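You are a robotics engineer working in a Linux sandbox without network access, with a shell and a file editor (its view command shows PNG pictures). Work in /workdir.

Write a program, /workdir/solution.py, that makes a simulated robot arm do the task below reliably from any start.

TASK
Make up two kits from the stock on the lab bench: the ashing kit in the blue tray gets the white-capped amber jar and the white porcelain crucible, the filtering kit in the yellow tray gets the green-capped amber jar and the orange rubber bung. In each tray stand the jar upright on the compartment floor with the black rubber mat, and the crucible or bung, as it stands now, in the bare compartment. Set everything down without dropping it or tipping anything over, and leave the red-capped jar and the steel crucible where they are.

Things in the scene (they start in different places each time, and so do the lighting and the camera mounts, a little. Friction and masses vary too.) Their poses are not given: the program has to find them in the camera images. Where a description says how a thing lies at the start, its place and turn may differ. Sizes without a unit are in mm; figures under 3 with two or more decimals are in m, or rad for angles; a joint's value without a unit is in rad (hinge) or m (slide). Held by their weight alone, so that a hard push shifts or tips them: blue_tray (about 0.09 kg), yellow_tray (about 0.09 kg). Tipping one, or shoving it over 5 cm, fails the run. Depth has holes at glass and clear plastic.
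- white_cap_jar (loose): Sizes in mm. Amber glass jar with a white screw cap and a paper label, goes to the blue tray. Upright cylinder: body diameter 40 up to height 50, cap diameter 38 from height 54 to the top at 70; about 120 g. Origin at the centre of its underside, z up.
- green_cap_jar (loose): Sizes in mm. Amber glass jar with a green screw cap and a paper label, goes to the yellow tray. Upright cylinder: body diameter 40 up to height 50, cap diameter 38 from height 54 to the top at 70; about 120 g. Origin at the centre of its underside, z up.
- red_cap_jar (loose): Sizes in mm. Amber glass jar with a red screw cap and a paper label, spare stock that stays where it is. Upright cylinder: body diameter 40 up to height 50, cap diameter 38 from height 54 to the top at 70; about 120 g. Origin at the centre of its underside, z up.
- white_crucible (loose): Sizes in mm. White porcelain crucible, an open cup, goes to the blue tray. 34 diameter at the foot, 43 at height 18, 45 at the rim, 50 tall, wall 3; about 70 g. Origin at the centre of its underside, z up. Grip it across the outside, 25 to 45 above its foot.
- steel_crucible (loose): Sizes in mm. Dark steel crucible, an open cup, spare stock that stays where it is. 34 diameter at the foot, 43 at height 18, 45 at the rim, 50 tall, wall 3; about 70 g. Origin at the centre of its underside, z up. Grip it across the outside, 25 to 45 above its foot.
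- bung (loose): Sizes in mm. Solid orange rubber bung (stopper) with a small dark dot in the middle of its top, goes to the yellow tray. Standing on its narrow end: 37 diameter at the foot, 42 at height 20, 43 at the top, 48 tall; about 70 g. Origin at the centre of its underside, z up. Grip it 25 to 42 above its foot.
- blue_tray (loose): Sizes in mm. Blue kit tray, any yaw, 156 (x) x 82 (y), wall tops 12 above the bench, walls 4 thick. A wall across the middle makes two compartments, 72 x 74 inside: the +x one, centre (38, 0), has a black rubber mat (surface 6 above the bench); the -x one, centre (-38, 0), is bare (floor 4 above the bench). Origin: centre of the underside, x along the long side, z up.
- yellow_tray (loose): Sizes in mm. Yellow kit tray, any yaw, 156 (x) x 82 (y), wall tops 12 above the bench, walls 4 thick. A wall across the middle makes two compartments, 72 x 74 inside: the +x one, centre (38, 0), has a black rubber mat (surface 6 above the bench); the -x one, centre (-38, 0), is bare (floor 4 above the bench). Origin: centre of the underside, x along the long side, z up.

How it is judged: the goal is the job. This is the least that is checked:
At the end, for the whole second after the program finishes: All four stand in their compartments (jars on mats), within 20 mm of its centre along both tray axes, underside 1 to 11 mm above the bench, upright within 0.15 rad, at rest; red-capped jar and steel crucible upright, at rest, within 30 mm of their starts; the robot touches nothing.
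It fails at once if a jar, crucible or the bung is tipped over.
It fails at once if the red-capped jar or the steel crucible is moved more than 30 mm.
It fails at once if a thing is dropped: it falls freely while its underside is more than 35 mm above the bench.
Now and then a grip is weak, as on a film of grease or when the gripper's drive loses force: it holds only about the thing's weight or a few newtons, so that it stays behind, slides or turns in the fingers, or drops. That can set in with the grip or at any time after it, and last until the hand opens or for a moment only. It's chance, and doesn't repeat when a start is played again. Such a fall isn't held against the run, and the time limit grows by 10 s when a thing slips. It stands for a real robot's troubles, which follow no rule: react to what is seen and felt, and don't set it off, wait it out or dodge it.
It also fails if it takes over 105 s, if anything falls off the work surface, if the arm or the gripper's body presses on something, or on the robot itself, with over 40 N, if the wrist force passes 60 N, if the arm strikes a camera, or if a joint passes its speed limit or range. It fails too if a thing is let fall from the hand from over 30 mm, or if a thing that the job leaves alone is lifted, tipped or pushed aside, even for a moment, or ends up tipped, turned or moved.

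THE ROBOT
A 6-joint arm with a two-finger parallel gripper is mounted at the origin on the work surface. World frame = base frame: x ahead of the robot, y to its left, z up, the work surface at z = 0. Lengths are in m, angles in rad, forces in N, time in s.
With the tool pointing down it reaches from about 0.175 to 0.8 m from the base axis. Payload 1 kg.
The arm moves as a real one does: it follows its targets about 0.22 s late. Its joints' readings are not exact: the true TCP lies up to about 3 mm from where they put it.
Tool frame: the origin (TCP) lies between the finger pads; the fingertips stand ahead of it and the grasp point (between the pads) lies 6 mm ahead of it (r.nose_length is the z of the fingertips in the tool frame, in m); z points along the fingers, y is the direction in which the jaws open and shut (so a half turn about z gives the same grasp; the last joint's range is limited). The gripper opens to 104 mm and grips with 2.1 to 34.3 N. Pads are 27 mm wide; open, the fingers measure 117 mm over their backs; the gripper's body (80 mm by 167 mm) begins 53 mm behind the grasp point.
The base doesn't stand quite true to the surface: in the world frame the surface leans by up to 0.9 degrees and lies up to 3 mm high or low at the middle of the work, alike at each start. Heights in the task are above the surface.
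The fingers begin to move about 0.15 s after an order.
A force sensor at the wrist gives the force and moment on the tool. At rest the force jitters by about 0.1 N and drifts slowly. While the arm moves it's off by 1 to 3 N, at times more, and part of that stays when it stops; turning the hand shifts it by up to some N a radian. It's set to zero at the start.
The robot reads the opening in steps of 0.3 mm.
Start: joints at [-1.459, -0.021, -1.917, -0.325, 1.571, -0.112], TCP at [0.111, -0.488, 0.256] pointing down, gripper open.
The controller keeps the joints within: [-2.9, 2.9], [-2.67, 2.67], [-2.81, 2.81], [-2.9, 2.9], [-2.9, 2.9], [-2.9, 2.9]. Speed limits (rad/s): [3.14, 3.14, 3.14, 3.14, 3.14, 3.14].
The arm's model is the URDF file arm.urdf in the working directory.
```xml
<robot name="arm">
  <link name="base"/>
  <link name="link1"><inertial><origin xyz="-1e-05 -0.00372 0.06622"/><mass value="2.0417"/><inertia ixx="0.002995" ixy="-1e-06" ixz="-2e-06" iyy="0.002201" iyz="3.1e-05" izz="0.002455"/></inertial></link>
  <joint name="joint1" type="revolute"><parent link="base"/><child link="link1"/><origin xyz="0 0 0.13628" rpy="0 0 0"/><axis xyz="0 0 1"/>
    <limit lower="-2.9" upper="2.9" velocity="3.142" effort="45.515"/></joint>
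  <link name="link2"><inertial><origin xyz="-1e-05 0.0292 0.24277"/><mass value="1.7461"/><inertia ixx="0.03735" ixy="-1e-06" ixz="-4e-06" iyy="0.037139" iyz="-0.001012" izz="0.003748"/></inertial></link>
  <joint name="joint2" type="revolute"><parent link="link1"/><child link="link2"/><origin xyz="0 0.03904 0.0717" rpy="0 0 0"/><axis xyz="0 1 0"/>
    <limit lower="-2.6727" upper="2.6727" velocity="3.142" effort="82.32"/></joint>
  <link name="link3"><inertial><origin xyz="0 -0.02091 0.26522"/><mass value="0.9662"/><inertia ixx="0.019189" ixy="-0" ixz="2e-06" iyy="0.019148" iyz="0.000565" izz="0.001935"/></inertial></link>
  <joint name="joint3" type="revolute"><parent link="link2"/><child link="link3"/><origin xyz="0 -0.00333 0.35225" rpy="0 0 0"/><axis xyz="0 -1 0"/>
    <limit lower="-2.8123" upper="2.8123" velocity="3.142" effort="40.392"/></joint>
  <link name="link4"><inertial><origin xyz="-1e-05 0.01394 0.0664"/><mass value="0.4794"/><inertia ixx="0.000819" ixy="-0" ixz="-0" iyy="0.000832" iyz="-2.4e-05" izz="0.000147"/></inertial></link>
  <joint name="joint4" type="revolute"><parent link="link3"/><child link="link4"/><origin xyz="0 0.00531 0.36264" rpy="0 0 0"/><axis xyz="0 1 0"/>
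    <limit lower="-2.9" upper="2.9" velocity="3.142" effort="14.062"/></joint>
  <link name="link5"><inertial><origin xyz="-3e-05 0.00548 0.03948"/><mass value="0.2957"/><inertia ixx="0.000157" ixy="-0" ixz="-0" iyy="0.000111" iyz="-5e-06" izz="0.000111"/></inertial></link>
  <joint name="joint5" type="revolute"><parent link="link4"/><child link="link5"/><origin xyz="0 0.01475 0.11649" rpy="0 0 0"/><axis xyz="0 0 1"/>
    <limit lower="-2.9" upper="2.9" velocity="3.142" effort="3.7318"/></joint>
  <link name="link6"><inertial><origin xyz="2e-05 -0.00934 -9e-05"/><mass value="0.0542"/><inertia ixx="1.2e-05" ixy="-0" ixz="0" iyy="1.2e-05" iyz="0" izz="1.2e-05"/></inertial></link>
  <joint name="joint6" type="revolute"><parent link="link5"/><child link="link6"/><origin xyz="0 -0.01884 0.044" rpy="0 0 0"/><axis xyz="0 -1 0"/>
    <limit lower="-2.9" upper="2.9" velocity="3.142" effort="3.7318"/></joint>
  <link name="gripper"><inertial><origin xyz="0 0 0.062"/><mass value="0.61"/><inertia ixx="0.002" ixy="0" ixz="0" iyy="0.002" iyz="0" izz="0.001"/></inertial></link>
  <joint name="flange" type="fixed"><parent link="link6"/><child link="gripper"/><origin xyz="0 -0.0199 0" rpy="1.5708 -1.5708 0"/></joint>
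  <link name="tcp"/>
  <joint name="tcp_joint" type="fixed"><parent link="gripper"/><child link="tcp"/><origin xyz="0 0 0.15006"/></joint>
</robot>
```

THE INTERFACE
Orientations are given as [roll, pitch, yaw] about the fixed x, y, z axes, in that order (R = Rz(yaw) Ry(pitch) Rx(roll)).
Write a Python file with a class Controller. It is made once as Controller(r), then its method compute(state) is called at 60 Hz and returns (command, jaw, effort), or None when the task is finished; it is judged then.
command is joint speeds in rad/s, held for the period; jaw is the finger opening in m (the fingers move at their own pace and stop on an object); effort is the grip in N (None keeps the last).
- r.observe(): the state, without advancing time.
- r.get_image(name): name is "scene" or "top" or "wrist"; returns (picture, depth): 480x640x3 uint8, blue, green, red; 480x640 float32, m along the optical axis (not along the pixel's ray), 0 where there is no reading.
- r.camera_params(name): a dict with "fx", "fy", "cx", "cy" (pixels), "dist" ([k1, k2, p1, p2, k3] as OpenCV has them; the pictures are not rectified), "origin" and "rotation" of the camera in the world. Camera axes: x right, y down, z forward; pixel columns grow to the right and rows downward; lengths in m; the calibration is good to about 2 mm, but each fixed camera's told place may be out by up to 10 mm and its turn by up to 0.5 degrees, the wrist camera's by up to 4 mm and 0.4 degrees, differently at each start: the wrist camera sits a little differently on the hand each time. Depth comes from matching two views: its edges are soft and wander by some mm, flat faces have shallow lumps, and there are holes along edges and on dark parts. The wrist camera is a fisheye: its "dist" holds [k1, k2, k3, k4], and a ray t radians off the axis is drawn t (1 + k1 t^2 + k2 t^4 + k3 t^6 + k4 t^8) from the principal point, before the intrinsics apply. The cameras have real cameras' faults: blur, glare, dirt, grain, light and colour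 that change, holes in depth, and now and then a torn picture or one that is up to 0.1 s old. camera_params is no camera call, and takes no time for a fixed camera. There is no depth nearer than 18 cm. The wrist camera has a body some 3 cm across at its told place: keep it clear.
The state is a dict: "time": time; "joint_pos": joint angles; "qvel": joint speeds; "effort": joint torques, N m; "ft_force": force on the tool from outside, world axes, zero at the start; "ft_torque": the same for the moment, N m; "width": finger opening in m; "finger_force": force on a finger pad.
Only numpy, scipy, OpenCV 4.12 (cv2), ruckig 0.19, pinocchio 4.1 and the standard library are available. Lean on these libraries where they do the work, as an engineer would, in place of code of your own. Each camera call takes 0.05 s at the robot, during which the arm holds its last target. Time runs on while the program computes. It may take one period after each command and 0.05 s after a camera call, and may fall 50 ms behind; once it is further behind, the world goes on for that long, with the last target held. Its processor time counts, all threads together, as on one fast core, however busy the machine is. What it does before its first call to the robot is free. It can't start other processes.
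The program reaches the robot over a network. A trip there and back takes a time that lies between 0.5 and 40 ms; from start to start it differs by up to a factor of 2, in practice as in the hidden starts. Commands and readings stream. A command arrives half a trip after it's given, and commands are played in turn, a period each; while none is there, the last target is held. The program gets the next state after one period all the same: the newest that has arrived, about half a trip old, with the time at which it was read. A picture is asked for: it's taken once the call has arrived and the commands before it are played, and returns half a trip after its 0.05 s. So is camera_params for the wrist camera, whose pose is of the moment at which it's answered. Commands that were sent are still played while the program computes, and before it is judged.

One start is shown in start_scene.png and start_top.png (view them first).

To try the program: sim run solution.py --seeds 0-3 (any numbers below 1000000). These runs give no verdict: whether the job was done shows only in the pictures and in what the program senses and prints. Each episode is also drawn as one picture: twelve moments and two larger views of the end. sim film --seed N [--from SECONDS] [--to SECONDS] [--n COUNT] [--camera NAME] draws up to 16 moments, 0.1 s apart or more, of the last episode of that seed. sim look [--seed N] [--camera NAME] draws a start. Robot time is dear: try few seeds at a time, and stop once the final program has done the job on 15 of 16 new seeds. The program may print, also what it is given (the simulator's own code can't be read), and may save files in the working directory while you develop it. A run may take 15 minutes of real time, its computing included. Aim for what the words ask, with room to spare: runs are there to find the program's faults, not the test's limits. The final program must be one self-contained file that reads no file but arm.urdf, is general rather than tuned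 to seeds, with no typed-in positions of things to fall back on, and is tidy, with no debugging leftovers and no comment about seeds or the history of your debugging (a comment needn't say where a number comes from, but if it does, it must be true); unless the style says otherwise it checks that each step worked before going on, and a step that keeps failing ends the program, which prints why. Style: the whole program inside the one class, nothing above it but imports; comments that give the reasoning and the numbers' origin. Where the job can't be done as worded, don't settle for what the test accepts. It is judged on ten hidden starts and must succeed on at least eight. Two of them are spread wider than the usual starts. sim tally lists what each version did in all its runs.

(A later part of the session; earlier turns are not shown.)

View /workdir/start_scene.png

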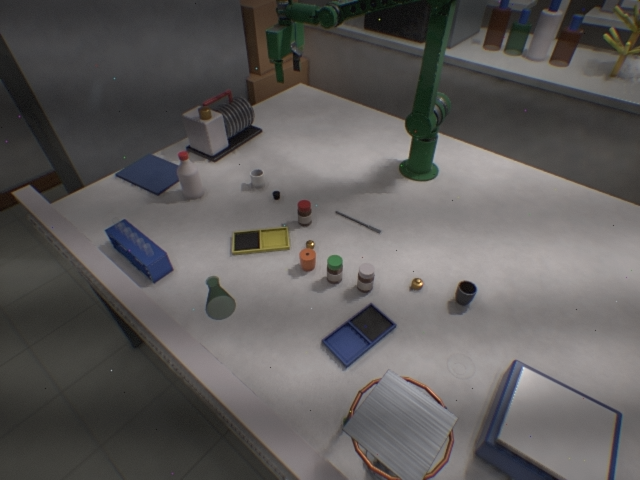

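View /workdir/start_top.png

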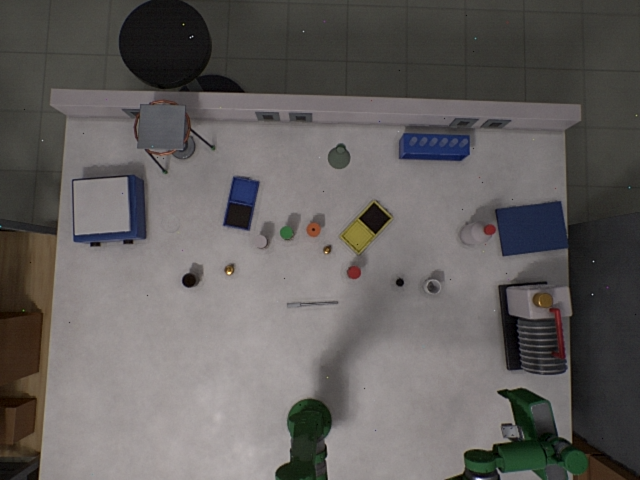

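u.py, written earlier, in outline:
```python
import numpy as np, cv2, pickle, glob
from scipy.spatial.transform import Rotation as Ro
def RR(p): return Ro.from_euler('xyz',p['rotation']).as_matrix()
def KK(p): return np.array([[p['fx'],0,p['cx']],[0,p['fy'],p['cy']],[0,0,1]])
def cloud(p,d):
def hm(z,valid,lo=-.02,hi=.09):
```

```bash
cd /workdir; cat > solution.py <<'E'
from collections import deque
from types import SimpleNamespace

import cv2
import numpy as np
import pinocchio as pin
import ruckig
from scipy import ndimage, optimize, sparse
from scipy.sparse import csgraph


class Controller:
    """Makes up the ashing kit and the filtering kit.

    The fixed cameras give a rough map of the bench; the wrist camera then measures each tray and
    each thing from close by. A thing is gripped near its top and carried low, round the other
    things, so that if the grip gives way it lands on its foot on free bench and can be picked up
    again. Every set-down is felt with the force sensor and then checked with the wrist camera.

    The job is one generator that yields the joint speeds of each period. A hand pose is
    (x, y, z, spin): the TCP, pointing down, and its yaw counted from straight away from the base.
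    Units are m, rad, N and s.
    """

    class Failure(Exception):
        """The job can't go on."""

    class Setback(Exception):
        """A step went wrong, and may be tried again."""

    DT = 1 / 60
    ATTEMPTS = 5

    # Sizes from the task. `width` is the diameter where the pads hold. `grip` is the height of the
    # grasp point: within the allowed band (on the cap, for a jar), and so high that the fingertips
    # overlap the thing by less than the carrying height. A thing that slides out is then free of
    # the fingers before it lands, and isn't dragged over.
    JAR = SimpleNamespace(height=0.070, radius=0.020, width=0.038, grip=0.063)
    CRUCIBLE = SimpleNamespace(height=0.050, radius=0.0225, width=0.045, grip=0.041)
    BUNG = SimpleNamespace(height=0.048, radius=0.0215, width=0.043, grip=0.039)
    SHAPES = {"white jar": JAR, "green jar": JAR, "red jar": JAR, "bung": BUNG,
              "white crucible": CRUCIBLE, "steel crucible": CRUCIBLE}
    # Thing: its tray, the compartment's centre along the tray's x axis, and its floor's height.
    KITS = {"white jar": ("blue", 0.038, 0.006), "white crucible": ("blue", -0.038, 0.004),
            "green jar": ("yellow", 0.038, 0.006), "bung": ("yellow", -0.038, 0.004)}
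    TRAYS = ("blue", "yellow")
    TRAY_HALF = np.array([0.078, 0.041])

    GRASP_POINT = 0.006     # ahead of the TCP
    WIDE = 0.104            # jaws fully open, out of the wrist camera's way
    GAP = 0.013             # between each open pad and the thing
    EFFORT = 20.0           # more than ten times the weight of a jar
    MAX_SPIN = 1.75         # gives every jaw direction, and keeps the camera from under the wrist
    HOVER = 0.15            # TCP height at which a jar's cap is beyond the 18 cm of blind depth
    # Heights of a carried thing's underside. The first clears the 12 mm tray walls, and is less
    # than a harmful fall; the others pass over small things, jars and tall things if they must.
    CARRY = (0.027, 0.055, 0.100, 0.150, 0.220)
    MARGIN = 0.012          # least sideways clearance: map error plus corner cutting by the lag

    # The map covers all that the hand can reach ahead; a cell is one pixel of the top camera.
    CELL = 0.003
    MAP_ORIGIN = np.array([-0.06, -0.75])
    MAP_SHAPE = (330, 500)

    def __init__(self, r):
        self.model = pin.buildModelFromUrdf("arm.urdf")
        self.data = self.model.createData()
        self.tcp = self.model.getFrameId("tcp")
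        self.cells = self.MAP_ORIGIN + self.CELL * np.moveaxis(np.indices(self.MAP_SHAPE), 0, -1)
        self.r = r
        self.state = r.observe()
        self.wrenches = deque(maxlen=7)
        self.q = None                   # the joint target, that is the sum of the commands
        self.jaw = self.WIDE
        self.rays = {}
        self.camera_bias = np.zeros(2)  # error of the wrist camera's told place, in the hand
        self.things = {}                # name: (x, y)
        self.trays = {}                 # name: (x, y, yaw)
        self.tray_bench = {}            # name: z of the bench under the tray
        self.clutter = None             # rows of (x, y, height)
        self.job = self.make_kits()

    def compute(self, state):
        self.state = state
        self.wrenches.append(np.r_[state["ft_force"], state["ft_torque"]])
        try:
            speeds = next(self.job, None)
        except self.Failure as failure:
            print(f"Stopped at {state['time']:.1f} s: {failure}")
            return None
        return None if speeds is None else (speeds, self.jaw, self.EFFORT)

    # ---------------------------------------------------------------- the job

    def make_kits(self):
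        self.survey()
        yield from self.settle()
        yield from self.measure_trays()
        tries = dict.fromkeys(self.KITS, 0)
        while todo := [name for name in self.KITS if not self.in_place(name)]:
            name = min(todo, key=lambda n: np.linalg.norm(self.things[n] - self.pose()[:2]))
            if tries[name] == self.ATTEMPTS:
                raise self.Failure(f"the {name} is not in its place after {self.ATTEMPTS} tries")
            tries[name] += 1
            try:
                yield from self.transfer(name)
            except self.Setback as setback:
                print(f"{self.state['time']:.1f} s, {name}: {setback}")
                yield from self.withdraw()
                yield from self.locate(name, reach=0.15)
            else:
                yield from self.withdraw()
                yield from self.check_tray(self.KITS[name][0], name)
        print(f"Both kits are made up and checked at {self.state['time']:.1f} s.")

    def measure_trays(self):
        """Measures both trays, and with them the errors of the wrist camera and of the map."""
        rough = dict(self.trays)
        first, second = sorted(self.TRAYS, key=lambda t: rough[t][1])
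        # The camera's error turns with the hand and the tray doesn't, so two views from opposite
        # sides tell the two apart.
        centres, turns = [], []
        for spin in (np.pi / 2, -np.pi / 2):
            yield from self.view_tray(first, spin)
            centres.append(self.trays[first][:2])
            turns.append(self.turn(self.yaw(self.pose())))
        bias = np.linalg.solve(turns[0] - turns[1], centres[0] - centres[1])
        if np.linalg.norm(bias) > 0.009:    # 4 mm and 0.4 degrees are allowed: about 6 mm here
            raise self.Failure(f"two views of the {first} tray disagree")
        self.camera_bias = bias
        self.trays[first][:2] -= turns[1] @ bias
        yield from self.view_tray(second, 0.0)
        shift = np.mean([self.trays[t][:2] - rough[t][:2] for t in self.TRAYS], axis=0)
        self.clutter[:, :2] += shift
        self.things = {name: xy + shift for name, xy in self.things.items()}

    def transfer(self, name):
        """Takes a thing to its compartment and lets go of it there."""
        shape = self.SHAPES[name]
        tray, _, floor = self.KITS[name]
        bench, top = yield from self.locate(name, reach=0.04)
        tcp_height = shape.grip + self.GRASP_POINT      # above the thing's foot
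        pick = self.grasp_pose(name, self.things[name], bench + top - shape.height + tcp_height)
        place = self.grasp_pose(name, self.compartment(name),
                                self.tray_bench[tray] + floor + tcp_height)
        legs, speed = self.plan_carry(name, pick, place, bench + tcp_height,
                                      self.tray_bench[tray] + tcp_height)
        yield from self.grasp(name, pick)
        held = SimpleNamespace(name=name, width=self.state["width"], camera=self.camera_in_hand(),
                               picture=self.r.get_image("wrist")[0])
        ground = pick[2]
        for leg in legs:
            yield from self.carry(held, leg, speed)
            if leg is legs[-1]:
                break
            # Here the thing hangs over its starting place or over free bench. If it has slid it
            # might catch on the tray's wall, so it gets a new grip first.
            slide = self.slide_in_hand(held)
            if slide > 0.005:
                yield from self.set_down(held, ground + slide)
                raise self.Setback(f"slid {1000 * slide:.0f} mm in the fingers; set down again")
            ground = self.tray_bench[tray] + tcp_height
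        yield from self.set_down(held, place[2])

    def grasp(self, name, pick):
        shape = self.SHAPES[name]
        here = self.pose()
        self.jaw = shape.width + 2 * self.GAP
        rest = self.wrench()
        # The force sensor is off by up to 3 N while the arm moves.
        blocked = yield from self.follow([here, [*pick[:2], here[2], pick[3]], pick], 0.2, 0.6,
                                         stop=lambda: self.wrench()[2] - rest[2] > 5)
        if blocked:
            raise self.Setback("the fingers met something on the way down")
        yield from self.wait(0.25)
        # The pads meet the thing slowly, so as not to knock it. The order ends a little inside the
        # thing: that gives the full grip, and the fingers don't snap shut if the thing is lost.
        yield from self.move_jaw(shape.width - 0.012, 0.07)
        yield from self.wait(0.2)
        if abs(self.state["width"] - shape.width) > 0.005:
            raise self.Setback(f"the fingers closed to {1000 * self.state['width']:.0f} mm")

    def is_lost(self, held):
        # A thing that is still between the pads keeps them within 2 mm (a jar's body, then its cap).
        return self.state["width"] < held.width - 0.005

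    def carry(self, held, path, speed):
        rest = self.wrench()

        def snagged():
            # The moment is much quieter than the force: 0.2 N m is about 1 N at the thing's foot.
            return np.linalg.norm((self.wrench() - rest)[3:5]) > 0.2

        trail = deque(maxlen=45)

        def trouble():
            trail.append(self.pose())
            return self.is_lost(held) or snagged()

        stopped = yield from self.follow(path, speed, 0.6, stop=trouble)
        self.check_held(held)
        if stopped:
            yield from self.follow(list(trail)[::-1], speed, 0.6)
            yield from self.set_down(held, self.SHAPES[held.name].grip + self.GRASP_POINT)
            raise self.Setback("caught on something; backed away and set down")

    def check_held(self, held):
        """Notes where the thing is now, and raises a setback if it has left the fingers."""
        self.things[held.name] = self.pose(self.state["joint_pos"])[:2]
        if self.is_lost(held):
            raise self.Setback("slipped out of the fingers")

    def set_down(self, held, z):
        """Lowers the thing until it touches, which is expected with the TCP at z, and lets go."""
        here = self.pose()
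        if here[2] > z + 0.035:
            yield from self.follow([here, [*here[:2], z + 0.025, here[3]]], 0.15, 0.6)
        yield from self.wait(0.25)
        self.check_held(held)
        rest = self.wrench()
        # The arm gives about 2 N per mm, so even the whole 6 mm of overtravel is a light push. A
        # weak grip slides without the 2 N being felt, and the thing is then down all the same.
        touched = yield from self.follow(
            [self.pose(), [*here[:2], z - 0.006, here[3]]], 0.025, 0.4,
            stop=lambda: self.wrench(3)[2] - rest[2] > 2 or self.is_lost(held))
        if touched:     # the target has run ahead of the arm: take it back to unload the thing
            z = self.pose(self.state["joint_pos"])[2]
            yield from self.follow([self.pose(), [*here[:2], z, here[3]]], 0.05, 0.6)
        yield from self.wait(0.1 if touched else 0.25)
        self.check_held(held)
        self.jaw = held.width - 0.002
        yield from self.move_jaw(held.width + 2 * self.GAP, 0.08)
        yield from self.wait(0.15)

    def withdraw(self):
        """Opens the fingers enough to free whatever is between them, and goes straight up."""
        free = self.JAR.width + 2 * self.GAP
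        if self.jaw < free - 0.005:
            yield from self.move_jaw(free, 0.1)
            yield from self.wait(0.2)
        here = self.pose()
        yield from self.follow([here, [*here[:2], max(here[2], self.HOVER), here[3]]], 0.3, 1.0)

    def locate(self, name, reach):
        """Measures a thing from above. Returns the bench's z there and the top's height over it."""
        shape = self.SHAPES[name]
        for attempt in range(4):
            xy = self.things[name]
            spin = self.grasp_pose(name, xy, shape.grip + self.GRASP_POINT)[3]
            # Standing back puts the thing clear of the fingers' shadows in the depth picture.
            # Each further try looks from higher up, and so sees more of the bench.
            yield from self.hover(xy, spin, back=0.03, extra=0.03 * attempt)
            view = self.look("wrist", 2)
            found = self.find_things(view).get(name)
            if found is None or np.linalg.norm(found - xy) > reach + 0.05 * attempt:
                continue
            fit = self.fit_top(view, name, found)
            if fit is None:
                continue
            self.things[name], top = fit
            if np.linalg.norm(found - xy) < 0.04:   # else the view was too slanting to grip by
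                return view.bench(found), top
        raise self.Failure(f"can't find the {name} standing upright")

    def view_tray(self, tray, spin):
        """Measures a tray with the camera, which sits 76 mm out on the hand, above its middle."""
        for attempt in range(3):
            yield from self.hover(self.trays[tray][:2], spin, back=0.07, extra=0.02 * attempt)
            view = self.look("wrist", 2)
            fit = self.fit_tray(view, self.trays[tray])
            if fit is not None:
                self.trays[tray] = fit
                self.tray_bench[tray] = view.bench(fit[:2])
                return view
        raise self.Failure(f"can't make out the {tray} tray's walls")

    def check_tray(self, tray, newest):
        """Measures a tray again, and the things that have been put in it."""
        names = [n for n in self.KITS if n == newest or self.KITS[n][0] == tray and self.in_place(n)]
        view = yield from self.view_tray(tray, self.pose()[3])
        found = self.find_things(view)
        for name in names:
            fit = self.fit_top(view, name, found[name]) if name in found else None
            if fit is not None and np.linalg.norm(fit[0] - self.things[name]) < 0.04:
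                self.things[name] = fit[0]
            else:
                yield from self.locate(name, reach=0.1)

    def compartment(self, name):
        tray, along, _ = self.KITS[name]
        return self.trays[tray][:2] + self.turn(self.trays[tray][2]) @ [along, 0]

    def in_place(self, name):
        # A foot can be 16 mm off centre before it meets a wall, so within 12 mm it stands flat.
        tray, along, _ = self.KITS[name]
        return np.abs(self.local(self.things[name], self.trays[tray]) - [along, 0]).max() < 0.012

    # ---------------------------------------------------------------- geometry and planning

    @staticmethod
    def turn(angle):
        return np.array([[np.cos(angle), -np.sin(angle)], [np.sin(angle), np.cos(angle)]])

    def local(self, xy, frame):
        """World points in the plane frame (x, y, yaw)."""
        return (xy - np.asarray(frame[:2])) @ self.turn(frame[2])

    @staticmethod
    def box_distance(xy, half):
        """Distance of points from a rectangle about the origin, negative inside."""
        d = np.abs(xy) - half
        return np.linalg.norm(np.maximum(d, 0), axis=-1) + np.minimum(d.max(axis=-1), 0)

    def tray_distance(self, xy):
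        return np.min([self.box_distance(self.local(xy, tray), self.TRAY_HALF)
                       for tray in self.trays.values()], axis=0)

    @staticmethod
    def yaw(pose):
        return np.arctan2(pose[1], pose[0]) + pose[3]

    def obstacles(self, but=None):
        """Rows of (x, y, height): the clutter and the outlines of the things."""
        angles = np.linspace(0, 2 * np.pi, 16, endpoint=False)
        ring = np.c_[np.cos(angles), np.sin(angles)]
        rows = [self.clutter]
        for name, xy in self.things.items():
            if name != but:
                shape = self.SHAPES[name]       # it may stand on a mat, 6 mm up
                rows.append(np.c_[xy + shape.radius * ring, np.full(16, shape.height + 0.006)])
        return np.vstack(rows)

    def clearance(self, pose, opening, obstacles, load=None):
        """Sideways gap between the obstacles and the hand, with `load` (a shape) in it."""
        points = obstacles[np.abs(obstacles[:, :2] - pose[:2]).max(axis=1) < 0.16]
        xy = self.local(points[:, :2], [*pose[:2], self.yaw(pose)])
        parts = [   # distance from each part, and its underside above the TCP
            (self.box_distance(xy, [0.0135, opening / 2 + 0.008]), -self.r.nose_length),
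            (self.box_distance(xy, [0.040, 0.0835]), 0.047),            # the gripper's body
            (self.box_distance(xy - [0.06, 0], [0.035, 0.030]), 0.110),     # the camera
            (np.linalg.norm(xy, axis=1) - 0.06, 0.150)]                 # the wrist
        if load is not None:
            parts.append((np.linalg.norm(xy, axis=1) - load.radius, -load.grip - self.GRASP_POINT))
        return min(gap[points[:, 2] > pose[2] + underside - 0.010].min(initial=0.1)
                   for gap, underside in parts)

    def grasp_pose(self, name, xy, z):
        """The pose with the most room for the open hand; given enough room, the least spin."""
        obstacles = self.obstacles(but=name)
        opening = self.SHAPES[name].width + 2 * self.GAP
        poses = [np.r_[xy, z, spin] for spin in np.linspace(-self.MAX_SPIN, self.MAX_SPIN, 29)]
        return max(poses, key=lambda p: min(self.clearance(p, opening, obstacles), 0.03)
                   - 0.002 * abs(p[3]))

    def plan_carry(self, name, pick, place, pick_level, place_level):
        """The lowest clear way from pick to above place, in legs, and the speed for it.

        The levels are the TCP's z with the thing standing on the bench at either end. The first
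        leg is the lift. If there is room, the next one ends over free bench short of the tray.
        """
        shape = self.SHAPES[name]
        obstacles = self.obstacles(but=name)
        for end in (pick, place):
            if self.clearance(end, shape.width + 2 * self.GAP, obstacles) < 0.003:
                raise self.Failure(f"no room for the hand round the {name}")
        for height in self.CARRY:
            xy = self.route(pick[:2], place[:2], obstacles, height, height + shape.grip + 0.053)
            path = np.c_[xy, np.linspace([pick_level + height, pick[3]],
                                         [place_level + height, place[3]], len(xy))]
            gaps = [self.clearance(p, shape.width, obstacles, shape) for p in path]
            # The ends can't be helped, so a tight end only needs the rest to be no tighter.
            if min(gaps) > min(self.MARGIN, gaps[0] - 0.001, gaps[-1] - 0.001):
                break
        else:
            raise self.Failure(f"no clear way to carry the {name}")
        nearest = np.linalg.norm(xy[:, None] - obstacles[:, :2], axis=2).min(axis=1)
        free = np.flatnonzero((self.tray_distance(xy) > 0.045) & (nearest > 0.045))
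        free = free[np.linalg.norm(xy[free] - xy[0], axis=1) > 0.05]
        legs = [path[:free[-1] + 1], path[free[-1]:]] if len(free) else [path]
        return [np.array([pick, path[0]])] + legs, 0.18 if min(gaps) > 0.018 else 0.12

    def route(self, start, goal, obstacles, load_height, body_height):
        """Points 5 mm apart on the cheapest way over a grid, where nearness to things costs."""
        step = 2 * self.CELL
        cells = self.cells[::2, ::2]
        size = np.array(cells.shape[:2])

        def index(xy):
            ij = np.clip(np.rint((xy - self.MAP_ORIGIN) / step).astype(int), 0, size - 1)
            return ij[..., 0] * size[1] + ij[..., 1]

        def distance(height):
            free = np.ones(size, bool)
            free.flat[index(obstacles[obstacles[:, 2] > height - 0.010, :2])] = False
            return step * ndimage.distance_transform_edt(free) if not free.all() else free * 1.0

        # Half the diagonals of the closed fingers and of the gripper's body.
        gap = np.minimum(distance(load_height) - 0.032, distance(body_height) - 0.093)
        radius = np.linalg.norm(cells, axis=2)
        cost = 1 + 30 * (np.maximum(0.035 - gap, 0) / 0.025) ** 3
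        cost += 3 * (self.tray_distance(cells) < 0.025)     # a thing that lands on a wall tips
        cost += 2 * (distance(0) < 0.03)                    # and one that lands on a thing, too
        cost += 100 * ((radius < 0.24) | (radius > 0.77))   # well within the arm's reach
        nodes = np.arange(size.prod()).reshape(size)
        edges = [(nodes[:-1], nodes[1:], 1), (nodes[:, :-1], nodes[:, 1:], 1),
                 (nodes[:-1, :-1], nodes[1:, 1:], 2 ** 0.5), (nodes[:-1, 1:], nodes[1:, :-1], 2 ** 0.5)]
        a, b, length = (np.concatenate([np.broadcast_to(e[k], e[0].shape).ravel() for e in edges])
                        for k in range(3))
        graph = sparse.csr_matrix((length * (cost.flat[a] + cost.flat[b]), (a, b)), [nodes.size] * 2)
        _, toward = csgraph.dijkstra(graph, False, index(goal), return_predecessors=True)
        way = [index(start)]
        while toward[way[-1]] >= 0:
            way.append(toward[way[-1]])
        points = np.vstack([start, cells.reshape(-1, 2)[way[1:-1]], goal])
        return self.smooth(points, 0.005, 0.018)[0]

    @staticmethod
    def smooth(points, spacing, rounding, weights=1.0):
        """Resamples a polyline and rounds its corners. Returns the points and their arc lengths."""
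        def arc(p):
            return np.r_[0, np.cumsum(np.linalg.norm(np.diff(p, axis=0) * weights, axis=1) + 1e-9)]

        s = arc(points)
        even = np.linspace(0, s[-1], int(s[-1] / spacing) + 2)
        points = np.column_stack([np.interp(even, s, column) for column in points.T])
        pad = int(4 * rounding / spacing) + 1       # mirroring through the ends keeps them fixed
        padded = np.pad(points, ((pad, pad), (0, 0)), "reflect", reflect_type="odd")
        points = ndimage.gaussian_filter1d(padded, rounding / spacing, axis=0)[pad:-pad]
        return points, arc(points)

    # ---------------------------------------------------------------- motion

    def frame(self, q):
        pin.framesForwardKinematics(self.model, self.data, np.asarray(q))
        return self.data.oMf[self.tcp].copy()

    def pose(self, q=None):
        """The hand pose for joint angles, by default those of the target."""
        frame = self.frame(self.q if q is None else q)
        x, y, z = frame.translation
        axis = frame.rotation[:2, 0] @ self.turn(np.arctan2(y, x))
        return np.array([x, y, z, np.arctan2(axis[1], axis[0])])

    def joints(self, pose):
        """Inverse kinematics by Newton steps from the present target, which is always close."""
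        goal = pin.SE3(pin.rpy.rpyToMatrix(np.pi, 0, self.yaw(pose)), pose[:3])
        q = self.q.copy()
        for _ in range(3):
            error = pin.log6(self.frame(q).actInv(goal)).vector
            q += np.linalg.solve(pin.computeFrameJacobian(self.model, self.data, q, self.tcp), error)
        if np.abs(q - self.q).max() > 0.2 or np.any(np.abs(q) > self.model.upperPositionLimit - 0.05):
            raise self.Failure(f"the pose {pose.round(3)} is out of reach")
        return q

    def follow(self, poses, speed, acceleration, stop=None):
        """Moves the target along a path. Returns True if `stop()` ended the move."""
        # A radian of spin counts as 0.2 m, which keeps the last joint to about 2 rad/s.
        path, s = self.smooth(np.array(poses, float), 0.002, 0.008, [1, 1, 1, 0.2])
        limits = ruckig.InputParameter(1)
        limits.target_position = [s[-1]]
        limits.max_velocity, limits.max_acceleration = [speed], [acceleration]
        limits.max_jerk = [8 * acceleration]
        profile = ruckig.Trajectory(1)
        ruckig.Ruckig(1).calculate(limits, profile)
        for t in np.arange(self.DT, profile.duration + self.DT, self.DT):
            if stop is not None and stop():
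                return True
            along = profile.at_time(min(t, profile.duration))[0][0]
            change = self.joints(np.array([np.interp(along, s, c) for c in path.T])) - self.q
            periods = int(np.abs(change).max() / (2.4 * self.DT)) + 1   # the limit is 3.14 rad/s
            for _ in range(periods):
                self.q = self.q + change / periods
                yield change / (periods * self.DT)
        return False

    def wait(self, seconds):
        for _ in range(round(seconds / self.DT)):
            yield np.zeros(6)

    def settle(self):
        """Waits for the free arm to catch up, and takes its readings as the target from then on."""
        yield from self.wait(0.35)
        for _ in range(60):
            if np.abs(self.state["qvel"]).max() < 0.012:
                break
            yield np.zeros(6)
        self.q = np.array(self.state["joint_pos"])

    def move_jaw(self, opening, speed):
        for self.jaw in np.linspace(self.jaw, opening, int(abs(opening - self.jaw) / speed / self.DT) + 2):
            yield np.zeros(6)

    def hover(self, xy, spin, back, extra):
        """Brings the empty hand to rest above xy, standing `back` from it along the tool's x."""
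        here = self.pose()
        yaw = np.arctan2(xy[1], xy[0]) + spin
        goal = xy - self.turn(yaw) @ [back, 0]
        goal = np.r_[goal, self.HOVER + extra, yaw - np.arctan2(goal[1], goal[0])]
        # The way is an arc about the base, raised where tall things stand near it.
        radius, angle, spins = np.linspace(
            *[[np.hypot(*p[:2]), np.arctan2(p[1], p[0]), p[3]] for p in (here, goal)], 30).T
        path = np.c_[radius * np.cos(angle), radius * np.sin(angle), np.full(30, goal[2]), spins]
        obstacles = self.obstacles()
        obstacles = obstacles[obstacles[:, 2] > 0.1]
        for pose in path:
            while self.clearance(pose, self.WIDE, obstacles) < 2 * self.MARGIN and pose[2] < 0.35:
                pose[2] += 0.02
        goal[2] = path[-1, 2]
        path[:, 2] = np.maximum(np.linspace(here[2], goal[2], 30), path[:, 2].max())
        self.jaw = self.WIDE
        yield from self.follow([here, *path, goal], 0.45, 1.1)
        yield from self.settle()

    def wrench(self, count=7):
        """Wrist force and moment: the median of the last readings, which drops brief shocks."""
        return np.median(list(self.wrenches)[-count:], axis=0)

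    # ---------------------------------------------------------------- seeing

    @staticmethod
    def intrinsics(params):
        return np.array([[params["fx"], 0, params["cx"]], [0, params["fy"], params["cy"]], [0, 0, 1]])

    def look(self, camera, count):
        """Merges some pictures into points over the fitted bench, and into a map seen from above."""
        pictures, depths = zip(*[self.r.get_image(camera) for _ in range(count)])
        params = self.r.camera_params(camera)
        if camera not in self.rays:
            pixels = np.indices((480, 640), float)[::-1].reshape(2, -1).T[:, None].copy()
            lens = cv2.fisheye if camera == "wrist" else cv2
            rays = lens.undistortPoints(pixels, self.intrinsics(params), np.array(params["dist"]))[:, 0]
            used = np.flatnonzero(np.linalg.norm(rays, axis=1) < 1.5)   # drops the fisheye's rim
            self.rays[camera] = used, np.c_[rays[used], np.ones(len(used))]
        used, rays = self.rays[camera]
        rays = rays @ pin.rpy.rpyToMatrix(*params["rotation"]).T
        origin = np.array(params["origin"], float)
        if camera == "wrist":
            origin[:2] -= self.turn(self.yaw(self.pose())) @ self.camera_bias

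        # The median of the readings that there are; holes are 0, and so sort to the front.
        depths = np.sort(np.reshape(depths, (count, -1))[:, used], axis=0)
        holes = np.minimum((depths == 0).sum(axis=0), count - 1)
        depth = np.take_along_axis(depths, np.array([holes + count - 1, holes + count]) // 2, 0).mean(0)
        seen = depth > 0
        points = origin + rays * depth[:, None]

        # Most of what lies near z = 0 within the arm's reach is bench. The fit narrows down on it.
        sample = points[seen][::7]
        sample = sample[(np.hypot(*sample[:, :2].T) < 0.8) & (sample[:, 0] > 0.1)]
        basis = np.c_[sample[:, :2], np.ones(len(sample))]
        plane = np.zeros(3)
        for band in (0.03, 0.01, 0.005, 0.003):
            flat = np.abs(sample[:, 2] - basis @ plane) < band
            if flat.sum() < 200:
                raise self.Failure(f"the {camera} camera doesn't see the bench")
            plane = np.linalg.lstsq(basis[flat], sample[flat, 2], rcond=None)[0]

        def bench(xy):
            return xy @ plane[:2] + plane[2]

        if camera != "wrist":   # a fixed camera's holes are glass or dark things: lay them on the bench
            slope = np.minimum(rays[~seen, 2] - rays[~seen, :2] @ plane[:2], -0.01)
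            points[~seen] = origin + rays[~seen] * ((bench(origin[:2]) - origin[2]) / slope)[:, None]
        height = points[:, 2] - bench(points[:, :2])
        # The bench is white, so colours relative to it don't depend on the light.
        colour = np.median(np.reshape(pictures, (count, -1, 3))[:, used], axis=0)
        colour /= np.median(colour[seen & (np.abs(height) < 0.003)][::7], axis=0)

        # Each cell of the map shows its highest point, and an empty one its nearest neighbour's.
        ij = np.rint((points[:, :2] - self.MAP_ORIGIN) / self.CELL).astype(int)
        inside = np.flatnonzero(((ij >= 0) & (ij < self.MAP_SHAPE)).all(axis=1)
                                & (seen | (camera != "wrist")))
        inside = inside[np.argsort(height[inside])]
        shown = np.full(self.MAP_SHAPE, -1)
        shown[ij[inside, 0], ij[inside, 1]] = inside
        gap, nearest = ndimage.distance_transform_edt(shown < 0, return_indices=True)
        shown = shown[tuple(nearest)]
        return SimpleNamespace(xy=points[seen, :2], height=height[seen], bench=bench,
                               height_map=np.where(gap < 3, height[shown], 0).astype(np.float32),
                               colour_map=colour[shown].astype(np.float32),
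                               hole_map=~seen[shown] & (gap < 3))

    def survey(self):
        """Maps the bench with the top camera. Further looks fill in whatever that one missed."""
        top = None
        for camera in ("top", "scene", "top", "scene"):
            view = self.look(camera, 5)
            things, trays = self.find_things(view), self.find_trays(view)
            top = top or view
            offsets = [self.things[n] - things[n] for n in things if n in self.things]
            shift = np.median(offsets, axis=0) if offsets else np.zeros(2)
            self.things = {n: xy + shift for n, xy in things.items()} | self.things
            self.trays = {n: pose + [*shift, 0] for n, pose in trays.items()} | self.trays
            missing = [n for n in (*self.KITS, *self.TRAYS) if n not in self.things | self.trays]
            if not missing:
                self.clutter = self.find_clutter(top)
                return
        raise self.Failure(f"can't find: {', '.join(missing)}")

    def ring(self, inner, outer):
        """A mask of the cells between two radii about its middle."""
        radius = self.CELL * np.hypot(*np.mgrid[-13:14, -13:14])
        return (radius >= inner) & (radius < outer)

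    def find_things(self, view):
        """Names and places of the upright things: round bumps, told apart by height and colour."""
        core, rim, around = self.ring(0, 0.011), self.ring(0.014, 0.024), self.ring(0.029, 0.038)
        disc = self.ring(0, 0.024)
        kernel = disc / disc.sum() - around / around.sum()
        score = cv2.filter2D(np.minimum(view.height_map, 0.08), -1, kernel.astype(np.float32))
        radius = np.linalg.norm(self.cells, axis=2)
        peaks = (score == ndimage.maximum_filter(score, 15)) & (score > 0.008) & (radius < 0.82)
        peaks[:13] = peaks[-13:] = peaks[:, :13] = peaks[:, -13:] = False
        best = {}
        for i, j in np.argwhere(peaks):
            window = np.s_[i - 13:i + 14, j - 13:j + 14]
            height, colour = view.height_map[window], view.colour_map[window]
            if np.percentile(height[around], 70) > 0.016 or height[disc].max() > 0.095:
                continue    # part of something larger
            middle = np.median(height[core])
            b, g, r = np.median(colour[core], axis=0)
            redness = (r - g) / (r + g + b + 0.1)
            if 0.060 < middle < 0.086:
                name = "red jar" if redness > 0.07 else "green jar" if redness < -0.05 else "white jar"
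            elif 0.038 < middle < 0.060 and redness > 0.05 and g > b:
                name = "bung"
            elif np.median(height[rim]) > max(0.015, middle):       # hollow
                bright = np.median(colour[rim & (height >= np.median(height[rim]))]) > 0.5
                name = "white crucible" if bright else "steel crucible"
            else:
                continue
            if name not in best or score[i, j] > best[name][0]:
                best[name] = score[i, j], self.cells[i, j].copy()
        return {name: xy for name, (_, xy) in best.items()}

    def fit_top(self, view, name, xy):
        """Centre and height of a thing's top in a wrist view, or None if it isn't well seen."""
        shape = self.SHAPES[name]
        near = (np.linalg.norm(view.xy - xy, axis=1) < 0.031) & (view.height > 0.6 * shape.height)
        if near.sum() < 40:
            return None
        points, height = view.xy[near], view.height[near]
        hollow = shape is self.CRUCIBLE
        top = np.percentile(height, 95 if hollow else 60)
        points = points[height > top - 0.009]
        if not hollow:
            points = cv2.convexHull(points.astype(np.float32))[:, 0].astype(float)
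        # The rim of a cup, or the outline of a flat top, is a circle.
        fit = optimize.least_squares(lambda c: np.linalg.norm(points - c[:2], axis=1) - c[2],
                                     [*xy, shape.width / 2], loss="soft_l1", f_scale=0.001)
        if abs(fit.x[2] - shape.width / 2) > 0.004:
            return None
        return fit.x[:2], max(top, shape.height)

    def find_trays(self, view):
        """Rough (x, y, yaw) of the trays: a square of their colour beside a dark one."""
        b, g, r = np.moveaxis(view.colour_map, 2, 0)
        total = r + g + b + 0.3     # the addend keeps noise in dark parts from passing for colour
        low = view.height_map < 0.02
        tints = {"blue": (b - r) / total, "yellow": (np.minimum(r, g) - b) / total}
        dark = np.clip(1 - view.colour_map.max(axis=2), 0, 0.7) / 0.7
        grid = np.mgrid[-0.090:0.091:0.004, -0.054:0.055:0.004].reshape(2, -1).T
        outside = self.box_distance(grid, self.TRAY_HALF) > 0
        mat = self.box_distance(grid - [0.038, 0], [0.036, 0.037]) < 0
        plastic = ~outside & ~mat
        trays = {}
        for name, tint in tints.items():
            tint = np.clip(tint / 0.14, 0, 1) * low

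            def mismatch(pose):
                ij = ((pose[:2] + grid @ self.turn(pose[2]).T - self.MAP_ORIGIN) / self.CELL).T
                c, d = (ndimage.map_coordinates(m, ij, order=1) for m in (tint, dark))
                return (c[outside].mean() - c[plastic].mean()
                        + (d[outside].mean() - (d * (1 - c))[mat].mean()) / 2)

            # The opening removes the thin walls and leaves the bare half, 80 mm square.
            labels, count = ndimage.label(ndimage.binary_opening(tint > 0.6, np.ones((7, 7))))
            halves = [self.cells[labels == k + 1] for k in range(count)]
            guesses = [np.r_[half.mean(axis=0) + self.turn(yaw) @ [0.038, 0], yaw]
                       for half in halves if 0.003 < len(half) * self.CELL ** 2 < 0.010
                       for yaw in np.arange(0, 2 * np.pi, 0.1)]
            if guesses:
                guess = min(guesses, key=mismatch)
                simplex = guess + np.vstack([np.zeros(3), np.diag([0.004, 0.004, 0.05])])
                fit = optimize.minimize(mismatch, guess, method="Nelder-Mead",
                                        options={"initial_simplex": simplex, "xatol": 5e-4})
                if fit.fun < -0.65:     # a perfect match gives -1.5
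                    trays[name] = fit.x
        return trays

    def fit_tray(self, view, guess):
        """Fits the lines of a tray's walls to the points at wall-top height; None if they don't fit."""
        walls = (view.height > 0.008) & (view.height < 0.014)
        points = view.xy[walls]
        points = points[self.box_distance(self.local(points, guess), self.TRAY_HALF) < 0.03]
        if len(points) < 100:
            return None

        def miss(pose):
            xy = self.local(points, pose)
            outer = self.box_distance(xy, self.TRAY_HALF - 0.002)
            return np.where((np.abs(xy[:, 0]) < -outer), xy[:, 0], outer)   # or the middle wall

        shifts = np.mgrid[-0.024:0.025:0.004, -0.024:0.025:0.004].reshape(2, -1).T
        start = min((guess + [*shift, 0] for shift in shifts),
                    key=lambda pose: np.minimum(np.abs(miss(pose)), 0.005).sum())
        fit = optimize.least_squares(miss, start, loss="cauchy", f_scale=0.002, x_scale=[1, 1, 15])
        # The walls are 540 mm long in all; ask for points in 5 mm cells along half of that.
        on_walls = points[np.abs(fit.fun) < 0.003]
        if len(np.unique(np.rint(on_walls / 0.005), axis=0)) < 70 or len(on_walls) < len(points) / 2:
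            return None
        return fit.x

    def find_clutter(self, view):
        """Rows of (x, y, height) for all that stands on the bench besides the things and trays."""
        # Soft depth rounds off small things, so they are taken to be 10 mm taller than they look.
        raised = ndimage.binary_opening(view.height_map > 0.011, np.ones((2, 2)))
        height = np.where(raised, view.height_map + 0.010, 0)
        # Glass has no depth. Where it shows against the bench it may be a flask, and counts as
        # tall; where it doesn't it is thin, like a dish.
        labels, count = ndimage.label(ndimage.binary_opening(view.hole_map, np.ones((3, 3))))
        for k in range(1, count + 1):
            glass = labels == k
            large = glass.sum() * self.CELL ** 2 > 0.0015
            height[glass] = 0.15 if large and np.median(view.colour_map[glass]) < 0.8 else 0.03
        height[(self.tray_distance(self.cells) < 0.008) & (height < 0.03)] = 0
        for xy in self.things.values():
            height[(np.linalg.norm(self.cells - xy, axis=2) < 0.036) & (height < 0.1)] = 0
        # The arm itself is in the picture, from its base out to the camera on its hand.
        tip = self.frame(self.state["joint_pos"]).translation
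        arm = self.local(self.cells, [*tip[:2] / 2, np.arctan2(tip[1], tip[0])])
        arm = self.box_distance(arm, [np.hypot(*tip[:2]) / 2, 0]) < 0.14
        height[arm & (np.linalg.norm(self.cells, axis=2) > 0.1)] = 0
        height = ndimage.maximum_filter(height, 2)[::2, ::2]
        return np.c_[self.cells[::2, ::2][height > 0] - self.CELL / 2, height[height > 0]]

    def camera_in_hand(self):
        """The wrist camera's parameters, and the transform from the tool frame to it."""
        params = self.r.camera_params("wrist")
        camera = pin.SE3(pin.rpy.rpyToMatrix(*params["rotation"]), np.array(params["origin"]))
        return params, camera.actInv(self.frame(self.state["joint_pos"]))

    def slide_in_hand(self, held):
        """How far the thing has slid down since it was gripped.

        It is too near for depth. A strip across its top, between the fingers, is compared with
        the picture taken at the grip, for each slide in turn.
        """
        shape = self.SHAPES[held.name]
        params, to_camera = held.camera
        top = self.GRASP_POINT + shape.grip - shape.height
        strip = np.mgrid[0.004 - shape.radius:shape.radius + 0.010:0.001, -0.008:0.0081:0.002]
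        strip = strip.reshape(2, -1).T

        def sample(picture, slide):
            points = np.c_[strip, np.full(len(strip), top + slide)] @ to_camera.rotation.T
            pixels, _ = cv2.fisheye.projectPoints(points[None], np.zeros(3), to_camera.translation,
                                                  self.intrinsics(params), np.array(params["dist"]))
            values = cv2.remap(picture, pixels.astype(np.float32), None, cv2.INTER_LINEAR)[0]
            return (values - values.mean(axis=0)).ravel()

        reference = sample(held.picture, 0)
        picture = self.r.get_image("wrist")[0]
        return max(np.arange(0, 0.021, 0.001),
                   key=lambda slide: np.corrcoef(reference, sample(picture, slide))[0, 1])
E
cat > off.py <<'E'
from u import *
import time,sys
from solution import Controller
class R:
    nose_length=.017
    def __init__(s,D): s.D=D; s.k={}
    def observe(s): return s.D['st']
    def get_image(s,n): s.k[n]=s.k.get(n,-1)+1; return s.D[n][s.k[n]%len(s.D[n])]
    def camera_params(s,n): return s.D[n+'_p']
if __name__=='__main__':
  o=[]
  for f in sorted(glob.glob('d/g_*')):
    D=pickle.load(open(f,'rb')); c=Controller(R(D)); t=time.process_time()
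    try: c.survey()
    except c.Failure as e: print('FAIL',e); continue
    t=time.process_time()-t; k=dict(c.r.k)
    v=c.look('scene',5); th=c.find_things(v); tr=c.find_trays(v)
    print(round(t,2),k,len(c.things),len(c.clutter),'scene:',{n:(1000*(th[n]-c.things[n])).round().tolist() for n in th},{n:(1000*(tr[n]-c.trays[n])).round().tolist() for n in tr})
    v=c.look('top',5); im=np.clip(v.colour_map*190,0,255).astype(np.uint8)
    px=lambda xy: np.rint((np.asarray(xy)-c.MAP_ORIGIN)/c.CELL).astype(int)[...,::-1]
    for p in c.clutter: im[tuple(np.maximum(px(p[:2])[::-1],0))]=(0,0,255) if p[2]>.08 else (255,0,255)
    for n,xy in c.things.items(): cv2.putText(im,n[0]+n.split()[-1][0],tuple(px(xy)+[8,0]),0,.35,(0,0,0))
    for n,p in c.trays.items(): cv2.polylines(im,[px(p[:2]+np.array([[.078,.041],[-.078,.041],[-.078,-.041],[.078,-.041]])@c.turn(p[2]).T)],False,(0,255,0))
    info=[]
    for n in c.KITS:
        z=c.SHAPES[n].grip+.006; t=time.process_time()
        a=c.grasp_pose(n,c.things[n],z); b=c.grasp_pose(n,c.compartment(n),z+.005)
        try: legs,sp=c.plan_carry(n,a,b,z,z)
        except c.Failure as e: print('FAIL',e); continue
        info.append((n,round(legs[1][0,2]-z,3),sp,round(c.clearance(a,c.SHAPES[n].width+.026,c.obstacles(n)),3),round(time.process_time()-t,2)))
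        for l,col in zip(legs[1:],((255,0,0),(0,120,255))): cv2.polylines(im,[px(l[:,:2])],False,col)
        c.things[n]=c.compartment(n)
    print('   ',[(i[0],)+tuple(float(x) for x in i[1:]) for i in info])
    o.append(im[20:])
  o+=[o[0]*0]*(-len(o)%4)
  cv2.imwrite('m.png',np.vstack([np.hstack(o[i:i+4]) for i in range(0,len(o),4)]))
E
OMP_NUM_THREADS=1 python3 off.py
```

View /workdir/m.png

```text
8.7 {'top': 4} 6 6255 scene: {'bung': [9.0, -12.0], 'steel crucible': [6.0, -18.0], 'white crucible': [3.0, -15.0], 'red jar': [3.0, -15.0], 'green jar': [6.0, -9.0], 'white jar': [9.0, -18.0]} {'blue': [12.0, -11.0, 23.0], 'yellow': [11.0, -10.0, 12.0]}
    [('white jar', 0.027, 0.12, 0.063, 0.19), ('white crucible', 0.027, 0.18, 0.03, 0.15), ('green jar', 0.027, 0.18, 0.051, 0.11), ('bung', 0.027, 0.18, 0.059, 0.13)]
3.27 {'top': 4} 6 5515 scene: {'steel crucible': [-12.0, -3.0], 'red jar': [-9.0, -3.0], 'white jar': [-18.0, 6.0], 'white crucible': [-18.0, 6.0], 'bung': [-21.0, 6.0], 'green jar': [-15.0, 3.0]} {'blue': [-13.0, 7.0, -1.0], 'yellow': [-13.0, 8.0, 9.0]}
    [('white jar', 0.027, 0.12, 0.059, 0.15), ('white crucible', 0.027, 0.18, 0.056, 0.14), ('green jar', 0.027, 0.18, 0.067, 0.09), ('bung', 0.027, 0.18, 0.064, 0.07)]
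1.79 {'top': 4} 6 6112 scene: {'green jar': [9.0, -6.0], 'steel crucible': [9.0, 6.0], 'white crucible': [6.0, -6.0], 'white jar': [3.0, -3.0], 'bung': [3.0, -3.0], 'red jar': [3.0, 3.0]} {'blue': [10.0, 5.0, -1.0], 'yellow': [9.0, 2.0, -34.0]}
    [('white jar', 0.027, 0.12, 0.08, 0.15), ('white crucible', 0.027, 0.18, 0.03, 0.54), ('green jar', 0.027, 0.18, 0.1, 1.36), ('bung', 0.027, 0.18, 0.033, 0.08)]
2.5 {'top': 4} 6 6264 scene: {'bung': [-3.0, -9.0], 'white jar': [6.0, -3.0], 'green jar': [0.0, -6.0], 'red jar': [3.0, 0.0], 'white crucible': [-6.0, -6.0], 'steel crucible': [-3.0, 0.0]} {'blue': [2.0, 0.0, 10.0], 'yellow': [3.0, 0.0, -21.0]}
    [('white jar', 0.027, 0.18, 0.051, 0.15), ('white crucible', 0.027, 0.18, 0.059, 0.1), ('green jar', 0.027, 0.18, 0.1, 0.13), ('bung', 0.027, 0.18, 0.045, 0.15)]
1.65 {'top': 4} 6 6075 scene: {'green jar': [-3.0, 3.0], 'steel crucible': [-3.0, 3.0], 'red jar': [-3.0, 6.0], 'bung': [-6.0, 0.0], 'white jar': [-3.0, 6.0]} {'blue': [2.0, 5.0, 1.0], 'yellow': [1.0, 10.0, 3.0]}
    [('white jar', 0.027, 0.18, 0.027, 0.11), ('white crucible', 0.027, 0.18, 0.042, 0.12), ('green jar', 0.027, 0.12, 0.1, 0.18), ('bung', 0.027, 0.18, 0.032, 0.1)]
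Traceback (most recent call last):
  File "/workdir/off.py", line 18, in <module>
    print(round(t,2),k,len(c.things),len(c.clutter),'scene:',{n:(1000*(th[n]-c.things[n])).round().tolist() for n in th},{n:(1000*(tr[n]-c.trays[n])).round().tolist() for n in tr})
                                                                             ~~~~~~~~^^^
KeyError: 'steel crucible'
```

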